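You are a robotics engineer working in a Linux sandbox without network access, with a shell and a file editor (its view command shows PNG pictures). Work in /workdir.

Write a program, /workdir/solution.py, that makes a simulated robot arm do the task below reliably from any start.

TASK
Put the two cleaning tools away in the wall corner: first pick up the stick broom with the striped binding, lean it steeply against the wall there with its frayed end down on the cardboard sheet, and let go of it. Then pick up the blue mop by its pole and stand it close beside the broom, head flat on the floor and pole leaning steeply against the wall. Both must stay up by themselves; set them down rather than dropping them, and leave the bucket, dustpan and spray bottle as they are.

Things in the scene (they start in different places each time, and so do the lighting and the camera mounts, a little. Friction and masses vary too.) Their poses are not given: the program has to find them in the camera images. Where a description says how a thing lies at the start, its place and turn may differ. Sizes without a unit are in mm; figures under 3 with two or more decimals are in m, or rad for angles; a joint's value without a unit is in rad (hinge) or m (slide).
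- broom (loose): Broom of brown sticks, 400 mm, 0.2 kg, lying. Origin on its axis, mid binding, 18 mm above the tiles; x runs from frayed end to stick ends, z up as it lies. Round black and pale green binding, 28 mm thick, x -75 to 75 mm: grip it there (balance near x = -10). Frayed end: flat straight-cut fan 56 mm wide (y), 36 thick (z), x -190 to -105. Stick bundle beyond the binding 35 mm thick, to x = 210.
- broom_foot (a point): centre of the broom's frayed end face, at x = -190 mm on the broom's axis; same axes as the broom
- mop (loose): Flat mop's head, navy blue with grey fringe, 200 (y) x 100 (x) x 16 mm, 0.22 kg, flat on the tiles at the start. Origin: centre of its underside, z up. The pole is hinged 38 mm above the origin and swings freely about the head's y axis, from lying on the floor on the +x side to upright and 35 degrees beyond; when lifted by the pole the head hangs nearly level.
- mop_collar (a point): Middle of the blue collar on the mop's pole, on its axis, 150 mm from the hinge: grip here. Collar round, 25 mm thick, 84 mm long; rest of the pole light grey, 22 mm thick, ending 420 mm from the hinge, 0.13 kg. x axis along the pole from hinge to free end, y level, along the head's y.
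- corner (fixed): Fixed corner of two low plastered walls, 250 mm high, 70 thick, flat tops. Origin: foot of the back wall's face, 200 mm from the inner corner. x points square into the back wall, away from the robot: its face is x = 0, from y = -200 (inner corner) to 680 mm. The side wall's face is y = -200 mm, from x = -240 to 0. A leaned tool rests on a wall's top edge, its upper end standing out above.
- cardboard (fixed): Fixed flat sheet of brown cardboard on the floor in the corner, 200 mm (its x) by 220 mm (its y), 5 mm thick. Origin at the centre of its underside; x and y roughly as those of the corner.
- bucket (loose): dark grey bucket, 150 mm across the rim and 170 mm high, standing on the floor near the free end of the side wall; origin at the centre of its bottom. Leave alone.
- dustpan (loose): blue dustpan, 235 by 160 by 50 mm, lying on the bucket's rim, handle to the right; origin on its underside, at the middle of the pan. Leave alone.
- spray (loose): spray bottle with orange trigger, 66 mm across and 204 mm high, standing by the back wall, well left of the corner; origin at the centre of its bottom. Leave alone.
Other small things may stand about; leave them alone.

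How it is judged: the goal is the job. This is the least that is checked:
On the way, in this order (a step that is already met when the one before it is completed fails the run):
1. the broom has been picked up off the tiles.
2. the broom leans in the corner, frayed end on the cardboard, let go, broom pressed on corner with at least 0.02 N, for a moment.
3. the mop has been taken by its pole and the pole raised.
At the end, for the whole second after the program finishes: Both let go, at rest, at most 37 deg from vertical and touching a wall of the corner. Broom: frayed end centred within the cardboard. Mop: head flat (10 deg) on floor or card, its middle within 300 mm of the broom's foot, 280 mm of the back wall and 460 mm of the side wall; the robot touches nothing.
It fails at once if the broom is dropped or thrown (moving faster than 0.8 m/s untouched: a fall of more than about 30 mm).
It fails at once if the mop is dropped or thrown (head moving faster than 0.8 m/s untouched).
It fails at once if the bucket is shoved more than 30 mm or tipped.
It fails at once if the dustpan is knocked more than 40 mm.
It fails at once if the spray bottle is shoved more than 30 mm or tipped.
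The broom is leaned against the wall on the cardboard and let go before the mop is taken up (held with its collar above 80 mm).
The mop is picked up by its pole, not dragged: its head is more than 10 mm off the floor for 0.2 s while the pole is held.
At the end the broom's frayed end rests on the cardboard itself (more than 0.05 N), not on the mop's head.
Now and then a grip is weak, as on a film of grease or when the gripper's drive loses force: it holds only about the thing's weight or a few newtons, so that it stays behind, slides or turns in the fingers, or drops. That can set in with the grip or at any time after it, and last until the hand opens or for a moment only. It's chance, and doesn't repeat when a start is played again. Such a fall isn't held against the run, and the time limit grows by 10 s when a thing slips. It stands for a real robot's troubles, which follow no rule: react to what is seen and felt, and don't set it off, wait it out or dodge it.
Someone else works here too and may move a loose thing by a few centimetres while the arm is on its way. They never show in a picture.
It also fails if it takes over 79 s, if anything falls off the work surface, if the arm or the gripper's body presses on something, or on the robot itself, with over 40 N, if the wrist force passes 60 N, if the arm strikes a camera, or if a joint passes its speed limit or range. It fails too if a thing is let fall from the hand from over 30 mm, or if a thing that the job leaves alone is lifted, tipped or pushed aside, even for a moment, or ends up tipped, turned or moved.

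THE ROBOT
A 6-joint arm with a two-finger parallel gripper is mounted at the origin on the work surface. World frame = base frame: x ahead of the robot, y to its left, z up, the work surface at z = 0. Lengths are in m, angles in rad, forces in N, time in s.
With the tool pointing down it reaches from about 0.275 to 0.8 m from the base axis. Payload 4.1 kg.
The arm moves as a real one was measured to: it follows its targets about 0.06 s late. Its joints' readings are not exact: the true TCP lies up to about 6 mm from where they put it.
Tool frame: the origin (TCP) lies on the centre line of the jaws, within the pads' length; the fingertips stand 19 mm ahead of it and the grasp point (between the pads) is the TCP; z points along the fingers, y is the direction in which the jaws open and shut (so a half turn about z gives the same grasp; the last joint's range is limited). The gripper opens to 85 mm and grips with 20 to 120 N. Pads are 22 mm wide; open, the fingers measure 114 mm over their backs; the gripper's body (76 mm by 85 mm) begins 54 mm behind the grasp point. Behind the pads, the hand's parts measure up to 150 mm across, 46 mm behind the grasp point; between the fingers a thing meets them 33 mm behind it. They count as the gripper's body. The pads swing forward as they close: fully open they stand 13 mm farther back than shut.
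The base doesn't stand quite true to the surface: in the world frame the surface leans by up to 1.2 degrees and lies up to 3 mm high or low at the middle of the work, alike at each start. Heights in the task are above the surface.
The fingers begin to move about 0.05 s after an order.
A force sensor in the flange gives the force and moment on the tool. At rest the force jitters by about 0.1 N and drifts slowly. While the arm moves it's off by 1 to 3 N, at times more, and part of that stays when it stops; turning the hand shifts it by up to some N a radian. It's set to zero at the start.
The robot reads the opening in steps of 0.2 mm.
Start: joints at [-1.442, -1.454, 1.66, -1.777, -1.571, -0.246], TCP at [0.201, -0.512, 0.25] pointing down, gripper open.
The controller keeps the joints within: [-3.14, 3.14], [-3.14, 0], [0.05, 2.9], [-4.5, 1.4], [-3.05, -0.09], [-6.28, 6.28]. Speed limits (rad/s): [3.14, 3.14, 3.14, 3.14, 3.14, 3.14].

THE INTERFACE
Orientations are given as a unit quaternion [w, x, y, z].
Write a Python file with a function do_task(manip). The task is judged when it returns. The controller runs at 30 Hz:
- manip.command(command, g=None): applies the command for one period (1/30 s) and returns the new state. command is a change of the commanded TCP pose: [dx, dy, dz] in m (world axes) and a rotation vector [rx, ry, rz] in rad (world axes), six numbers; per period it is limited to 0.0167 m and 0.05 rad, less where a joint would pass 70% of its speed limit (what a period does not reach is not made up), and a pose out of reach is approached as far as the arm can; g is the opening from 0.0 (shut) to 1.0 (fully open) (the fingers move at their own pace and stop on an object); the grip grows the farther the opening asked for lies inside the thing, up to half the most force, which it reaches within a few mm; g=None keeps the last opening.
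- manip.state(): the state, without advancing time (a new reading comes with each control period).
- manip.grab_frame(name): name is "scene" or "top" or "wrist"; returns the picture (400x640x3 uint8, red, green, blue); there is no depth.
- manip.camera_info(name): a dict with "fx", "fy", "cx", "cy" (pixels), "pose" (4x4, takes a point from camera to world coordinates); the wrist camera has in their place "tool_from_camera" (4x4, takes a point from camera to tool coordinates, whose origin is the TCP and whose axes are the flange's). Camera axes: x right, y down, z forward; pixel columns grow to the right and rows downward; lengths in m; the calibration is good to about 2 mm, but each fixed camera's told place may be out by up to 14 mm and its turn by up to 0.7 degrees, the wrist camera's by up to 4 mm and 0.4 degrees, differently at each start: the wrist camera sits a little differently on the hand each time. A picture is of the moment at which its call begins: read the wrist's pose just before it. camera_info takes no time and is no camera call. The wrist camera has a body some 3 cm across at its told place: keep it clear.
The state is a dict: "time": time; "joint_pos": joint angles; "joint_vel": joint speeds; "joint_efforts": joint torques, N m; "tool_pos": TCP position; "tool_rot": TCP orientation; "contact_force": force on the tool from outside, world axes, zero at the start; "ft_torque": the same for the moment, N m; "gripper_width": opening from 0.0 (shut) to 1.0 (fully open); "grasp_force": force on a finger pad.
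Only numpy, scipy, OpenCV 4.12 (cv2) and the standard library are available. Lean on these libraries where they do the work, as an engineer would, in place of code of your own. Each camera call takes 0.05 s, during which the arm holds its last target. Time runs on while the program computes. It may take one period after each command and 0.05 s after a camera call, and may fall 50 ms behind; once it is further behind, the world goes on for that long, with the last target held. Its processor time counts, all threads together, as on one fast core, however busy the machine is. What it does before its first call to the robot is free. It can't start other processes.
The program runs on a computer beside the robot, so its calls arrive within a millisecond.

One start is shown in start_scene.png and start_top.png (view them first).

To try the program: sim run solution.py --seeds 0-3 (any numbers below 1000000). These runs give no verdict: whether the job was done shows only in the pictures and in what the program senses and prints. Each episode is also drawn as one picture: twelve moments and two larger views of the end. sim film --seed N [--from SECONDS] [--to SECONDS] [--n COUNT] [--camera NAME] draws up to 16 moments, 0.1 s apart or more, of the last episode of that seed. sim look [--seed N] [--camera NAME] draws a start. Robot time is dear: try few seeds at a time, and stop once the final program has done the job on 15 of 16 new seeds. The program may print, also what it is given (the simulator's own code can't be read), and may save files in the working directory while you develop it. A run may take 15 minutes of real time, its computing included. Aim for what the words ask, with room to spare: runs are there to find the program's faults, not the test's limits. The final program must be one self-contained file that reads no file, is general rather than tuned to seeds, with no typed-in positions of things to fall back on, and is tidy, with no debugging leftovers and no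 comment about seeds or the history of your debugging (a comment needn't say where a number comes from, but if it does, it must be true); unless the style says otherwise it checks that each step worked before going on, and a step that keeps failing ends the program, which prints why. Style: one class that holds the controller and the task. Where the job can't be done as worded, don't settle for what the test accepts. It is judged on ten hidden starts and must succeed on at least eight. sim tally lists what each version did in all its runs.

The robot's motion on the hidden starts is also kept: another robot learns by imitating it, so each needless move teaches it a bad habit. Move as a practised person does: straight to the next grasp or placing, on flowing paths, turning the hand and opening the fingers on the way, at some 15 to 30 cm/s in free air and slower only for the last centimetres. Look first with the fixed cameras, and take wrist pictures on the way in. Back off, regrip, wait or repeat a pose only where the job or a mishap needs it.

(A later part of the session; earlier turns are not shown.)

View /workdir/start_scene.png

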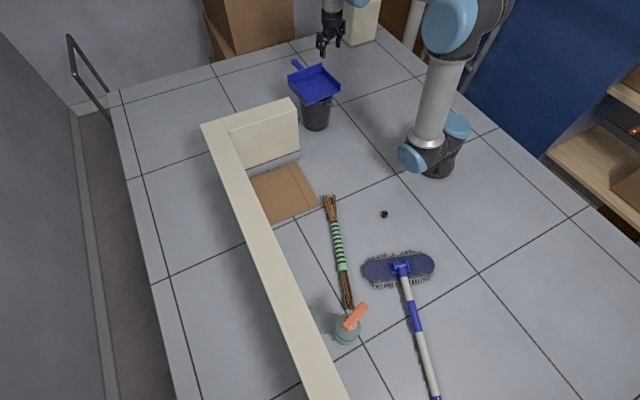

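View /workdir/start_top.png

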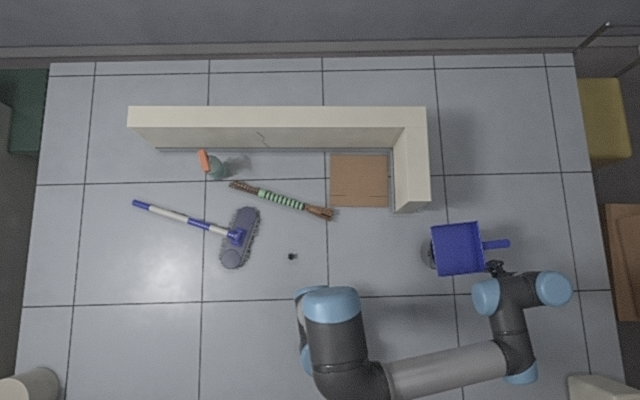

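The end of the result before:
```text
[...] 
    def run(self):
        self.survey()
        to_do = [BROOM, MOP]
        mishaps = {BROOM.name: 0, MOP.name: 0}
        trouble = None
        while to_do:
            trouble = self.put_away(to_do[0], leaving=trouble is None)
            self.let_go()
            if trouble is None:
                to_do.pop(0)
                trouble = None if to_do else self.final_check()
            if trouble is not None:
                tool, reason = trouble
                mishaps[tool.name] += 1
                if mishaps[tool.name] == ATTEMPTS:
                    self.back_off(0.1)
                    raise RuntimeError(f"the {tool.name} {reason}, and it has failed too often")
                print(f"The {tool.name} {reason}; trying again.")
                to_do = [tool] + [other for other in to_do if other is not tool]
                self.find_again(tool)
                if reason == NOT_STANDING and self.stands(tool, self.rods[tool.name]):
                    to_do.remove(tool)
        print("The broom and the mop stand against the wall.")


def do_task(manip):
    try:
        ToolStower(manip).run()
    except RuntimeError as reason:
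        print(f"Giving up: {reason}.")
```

```bash
cd /workdir && sim film --seed 1000 --from 4.3 --to 6.6 --n 16 --camera wrist; sim film --seed 1013 --from 4.3 --to 8.8 --n 16 --camera wrist; sim tally | tail -15
```

```text
picture: /workdir/pics/part_5_1000.png
picture: /workdir/pics/part_6_1013.png
version 1, probe.py: 2 runs, on seeds 0-1; peak wrist force 0 N, highest fall 0 mm, largest shift of a thing to be left alone 0 mm
version 2, probe.py: 22 runs, on seeds 2-23; peak wrist force 0 N, highest fall 0 mm, largest shift of a thing to be left alone 0 mm
version 3, ex1.py: 1 runs, on seeds 0; peak wrist force 38 N, highest fall 0 mm, largest shift of a thing to be left alone 43 mm
version 4, dev.py: 1 runs, on seeds 0; peak wrist force 14 N, highest fall 0 mm, largest shift of a thing to be left alone 0 mm
version 5, dev.py: 4 runs, on seeds 18-21; peak wrist force 84 N, highest fall 2 mm, largest shift of a thing to be left alone 16 mm
version 6, dev2.py: 2 runs, on seeds 18,20; peak wrist force 61 N, highest fall 46 mm, largest shift of a thing to be left alone 4 mm
version 7, dev.py: 10 runs, on seeds 1-6,18-21; peak wrist force 61 N, highest fall 0 mm, largest shift of a thing to be left alone 16 mm
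version 8, dev3.py: 9 runs, on seeds 7-9,22-23; peak wrist force 67 N, highest fall 80 mm, largest shift of a thing to be left alone 11 mm
version 9, dev.py: 8 runs, on seeds 10-17; peak wrist force 9 N, highest fall 0 mm, largest shift of a thing to be left alone 0 mm
version 10, solution.py as it stands: 17 runs, on seeds 23,1000-1015; peak wrist force 9 N, highest fall 0 mm, largest shift of a thing to be left alone 0 mm
```

View /workdir/pics/part_5_1000.png

View /workdir/pics/part_6_1013.png

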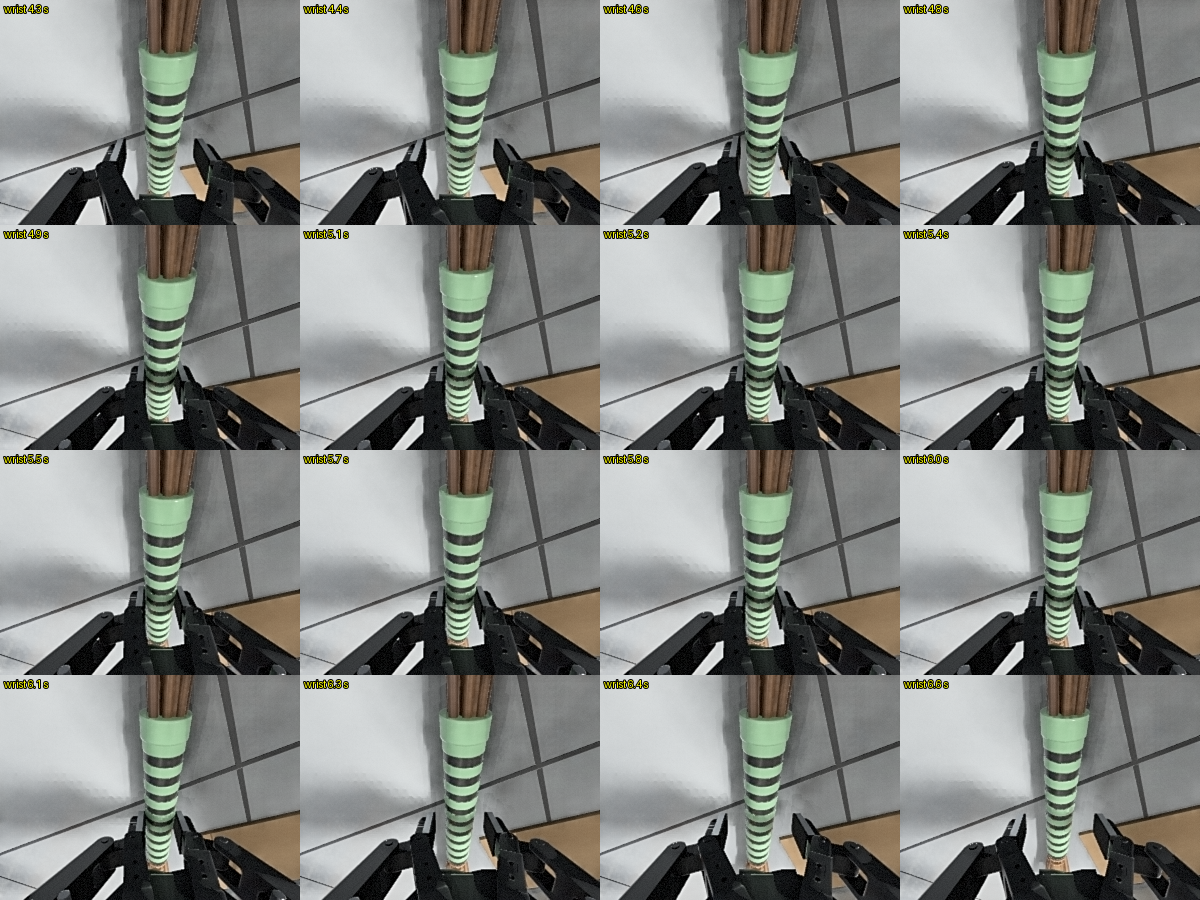

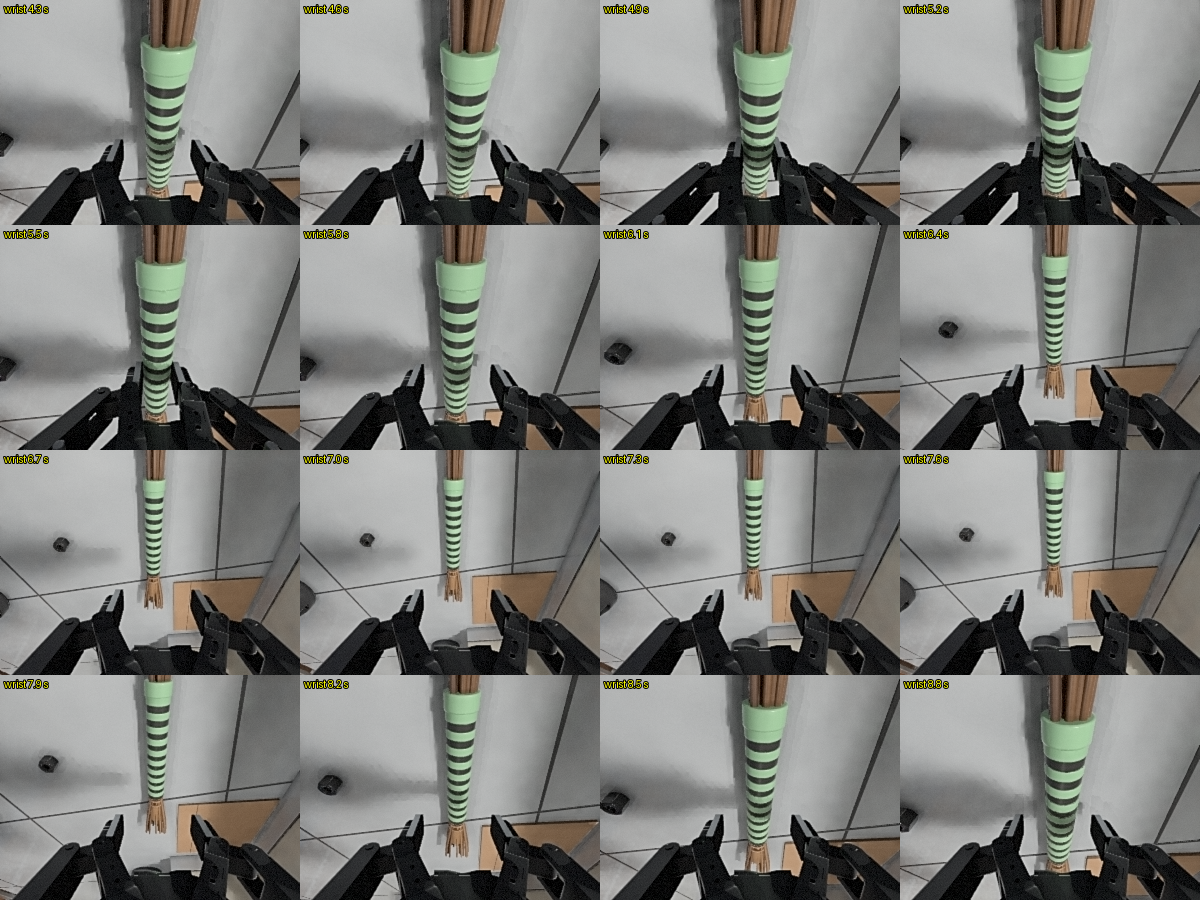

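```bash
cd /workdir && sim film --seed 1013 --from 4.7 --to 5.8 --n 12 --camera wrist; grep -n -A22 -E "def (close|step|stop_short|usual_force|let_go|resync)\(" solution.py | head -150; python3 -m py_compile solution.py && echo ok; ls -t | head -20
```

```text
picture: /workdir/pics/part_7_1013.png
667:    def step(self, hand, opening=None):
668-        """Command a hand pose for one period, keeping within what one period allows."""
669-        rotation = Rotation.from_matrix(self.frame(hand[3], hand[4]) * [1, -1, -1])
670-        move, turn = hand[:3] - self.sent_pos, (rotation * self.sent_rot.inv()).as_rotvec()
671-        scale = 1 / max(1, np.linalg.norm(move) / 0.016, np.linalg.norm(turn) / 0.048)
672-        self.state = self.manip.command(np.r_[move, turn] * scale,
673-                                        None if opening is None else opening / JAW_SPAN)
674-        self.sent_pos = self.sent_pos + move * scale
675-        self.sent_rot = Rotation.from_rotvec(turn * scale) * self.sent_rot
676-        self.hand = np.array(hand)
677-        self.forces = self.forces[-7:] + [np.array(self.state["contact_force"])]
678-
679:    def resync(self):
680-        """At rest, make up for whatever the controller's limits have cut from the commands."""
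681-        position, rotation = np.array(self.state["tool_pos"]), self.tool_rotation()
682-        if (np.linalg.norm(position - self.sent_pos) > 0.004
683-                or (rotation * self.sent_rot.inv()).magnitude() > 0.02):
684-            self.sent_pos, self.sent_rot = position, rotation
685-
686-    def move(self, goal, speed=SPEED):
687-        """Move in a straight line; a slow move stops and returns false if it is blocked."""
688-        line = np.linspace(self.hand, goal, 30)
689-        for hand in self.pace(line, line, speed):
690-            self.step(hand)
691-            if speed < SPEED and np.linalg.norm(self.forces[-1] - self.usual_force()) > 6:
692-                self.stop_short()
693-                return False
694-        return True
695-
696:    def stop_short(self):
697-        """Take back the lead that the commands have over the arm."""
698-        self.step(np.r_[self.state["tool_pos"], self.hand[3:]])
699-
700:    def usual_force(self):
701-        """The force reading of the last moments; it drifts, so contacts count from this."""
702-        return np.median(self.forces, axis=0)
703-
704-    def way_back(self, distance):
705-        """A move that draws the fingers back off whatever is between them."""
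706-        pitch = np.clip(self.hand[4], -10 * DEG, 42 * DEG)
707-        return distance * self.frame(self.hand[3], pitch)[:, 2]
708-
709:    def close(self):
710-        """Shut the jaws, giving way upwards if the fingertips meet the floor as they swing out."""
711-        usual, start = self.usual_force(), self.width()
712-        for _ in range(30):
713-            before = self.width()
714-            pressing = self.forces[-1][2] - usual[2] > 8
715-            self.step(self.hand + [0, 0, 0.0007 * pressing, 0, 0], 0.0)
716-            if self.width() < start - 0.01 and before - self.width() < 0.0003:
717-                break
718-
719:    def let_go(self):
720-        for _ in range(20):
721-            self.step(self.hand, JAW_OPEN)
722-            if self.width() > JAW_OPEN - 0.015:
723-                break
724-
725-    # ------------------------------------------------------------------ picking up
726-
727-    def card_in_view(self, hands):
728-        """For each hand pose, how much of the cardboard's rim the wrist camera would see."""
729-        info = self.manip.camera_info("wrist")
730-        mount = np.array(info["tool_from_camera"])
731-        rim = self.to_world(self.card, [[x, y, 0] for x in np.linspace(-1, 1, 5) * CARD_HALF[0]
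732-                                        for y in np.linspace(-1, 1, 5) * CARD_HALF[1]])
733-        axes = self.frame(hands[:, 3], hands[:, 4]) * [1, -1, -1]
734-        origins = hands[:, :3] + axes @ mount[:3, 3]
735-        seen = (rim - origins[:, None]) @ axes @ mount[:3, :3]
736-        slope = seen[..., :2] / np.maximum(seen[..., 2:], 1e-3)
737-        above_fingers = (np.abs(slope[..., 0]) < 1.05) & (np.abs(slope[..., 1] + 0.22) < 0.42)
738-        return above_fingers.sum(axis=1) * (self.to_local(self.corner, origins)[:, 1] > -0.18)
739-
740-    def best_card_view(self, path):
741-        """The step of a path, before its final descent, with the best view of the cardboard."""
ok
__pycache__
pics
m.png
solution.py
last.txt
d
brief.sh
cfg.json
dev.py
m2.png
spd.py
ends.py
cal.py
replay.py
dev3.py
gstat.py
forces.py
off4.py
ov.py
masks.py
```

View /workdir/pics/part_7_1013.png

```bash
cd /workdir && cat dev.py gstat.py; ls d | head -60; ls d | wc -l
```

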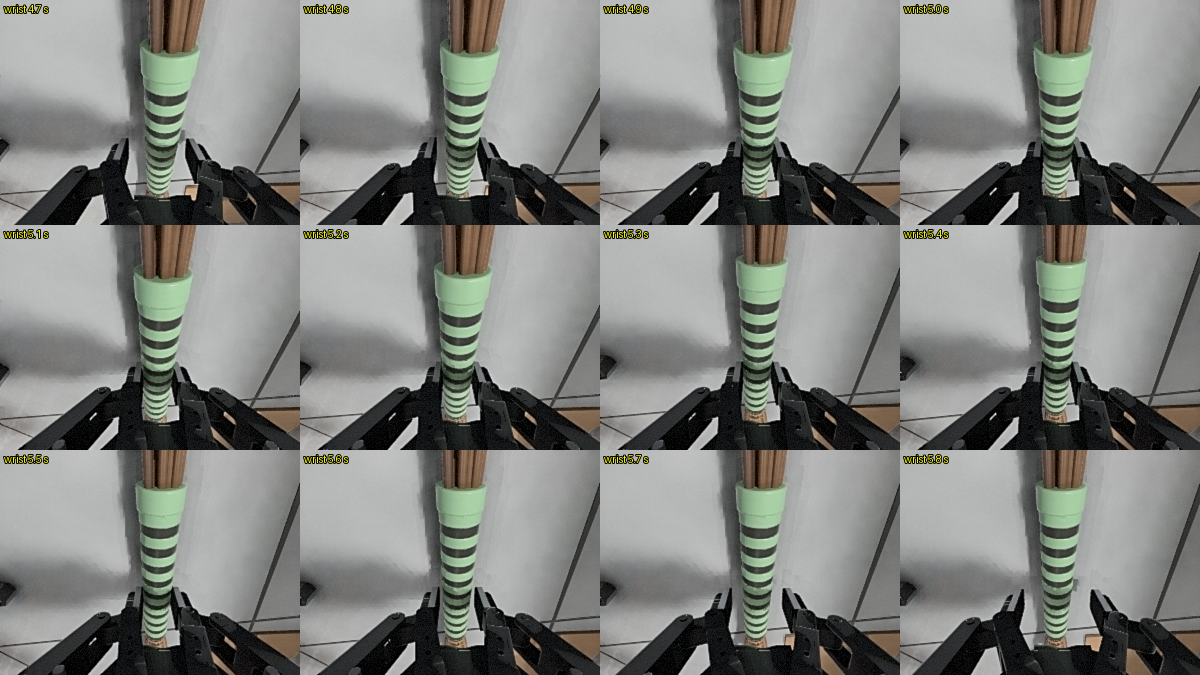

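```text
import sys,pickle,hashlib,time,numpy as np
sys.path.insert(0,'/workdir')
import solution as S
np.set_printoptions(precision=3,suppress=True,linewidth=200)
class Proxy:
    def __init__(s,m): s.m=m;s.log=[];s.pics=[];s.tamper=None;s.tag='%06d'%int(abs(m.camera_info('top')['pose'][0,3])*1e6);s.f=open(f'/workdir/d/run_{s.tag}.pk','wb');print('log',s.tag)
    def state(s): return s.m.state()
    def camera_info(s,n): return s.m.camera_info(n)
    def grab_frame(s,n):
        st=s.m.state();im=s.m.grab_frame(n);s.pics.append(0);pickle.dump(('p',(st,im,s.m.camera_info(n),n)),s.f);s.f.flush();return im
    def command(s,c,g=None):
        if s.tamper: g=s.tamper(g)
        st=s.m.command(c,g);pickle.dump(('l',(c,g,st)),s.f);s.f.flush();return st
def fmt(x):
    if isinstance(x,np.ndarray): return str(x)
    return getattr(x,'name',str(x))
def trace(name):
    f=getattr(S.ToolStower,name,None)
    if f is None or hasattr(f,'traced'): return
    def w(self,*a,**k):
        o=f(self,*a,**k);st=self.manip.state()
        if name not in ("sight","seen_grip") or (name=="seen_grip" and (o is None or np.any(abs(o-self.grip)>S.GRIP_PLAY))):
            ex=f"hand{self.hand} w{st['gripper_width']*85:.1f} gf{st['grasp_force']:.0f}" if name in('reach','grasp','carry','set_down','lean','lay_down') else ''
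            if name=='grasp': ex+=f' grip{self.grip} bias{self.grip_bias}'
            if name=='register': ex=f'{self.card} shift{self.camera_shift}'
            if name=='set_down': ex+=f' over={(self.held_rod()-self.stand_pose(S.BROOM if self.grip[1]>.005 else S.MOP))[2]*1000:.1f}mm'
            if name=='lean': ex+=f' rise={np.degrees(self.held_rod()[4]):.1f}'
            print(f"{st['time']:5.2f} p{len(self.manip.pics)-1} {name} {fmt(a[0]) if a else ''} -> {fmt(o)} {ex}")
        return o
    w.traced=1;setattr(S.ToolStower,name,w)
for n in 'register sight seen_grip reach grasp carry over_its_place set_down lean lay_down find_tool'.split(): trace(n)
def do_task(m,hook=None):
    p=Proxy(m)
    if hook: hook(p)
    S.do_task(p)
from replay import *
for sd,G in (('1',(.19,.436)),('2',(.19,.524)),('3',(.19,.436)),('4',(.19,.436)),('5',(.19,.436)),('6',(.19,.436)),('18',(.15,.524)),('19',(.19,.436)),('20',(.17,.524)),('21',(.19,.436))):
    r,put,pics=setup(sd);r.grip_bias=0;o={'broom':[],'mop':[]}
    for k in range(2,len(pics)):
        put(k);w=r.width()
        if pics[k][3]=='wrist' and w<.04:
            tool=S.BROOM if w>.0245 else S.MOP;r.grip=np.array([G[0],.008,G[1]] if w>.0245 else [.15,.002,.436]);g=r.seen_grip(tool);o[tool.name].append('None' if g is None else '%.0f/%.0f/%.1f'%tuple((g-r.grip)*[1000,1000,57.3]))
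    print(sd,*o['broom'],' | ',*o['mop'])
ex1.pkl
run_199347.pk
run_202072.pk
run_206291.pk
run_206485.pk
run_209548.pk
run_210674.pk
run_218137.pk
run_218789.pk
run_220152.pk
run_221474.pk
run_222444.pk
run_228101.pk
run_229853.pk
run_230552.pkl
run_233339.pk
run_237081.pk
run_237324.pk
run_238722.pk
run_239513.pk
run_240633.pk
run_241371.pk
run_241899.pk
run_244111.pk
run_244470.pk
start0.pkl
start1.pkl
start10.pkl
start11.pkl
start12.pkl
start13.pkl
start14.pkl
start15.pkl
start16.pkl
start17.pkl
start18.pkl
start19.pkl
start2.pkl
start20.pkl
start21.pkl
start22.pkl
start23.pkl
start3.pkl
start4.pkl
start5.pkl
start6.pkl
start7.pkl
start8.pkl
start9.pkl
49
```

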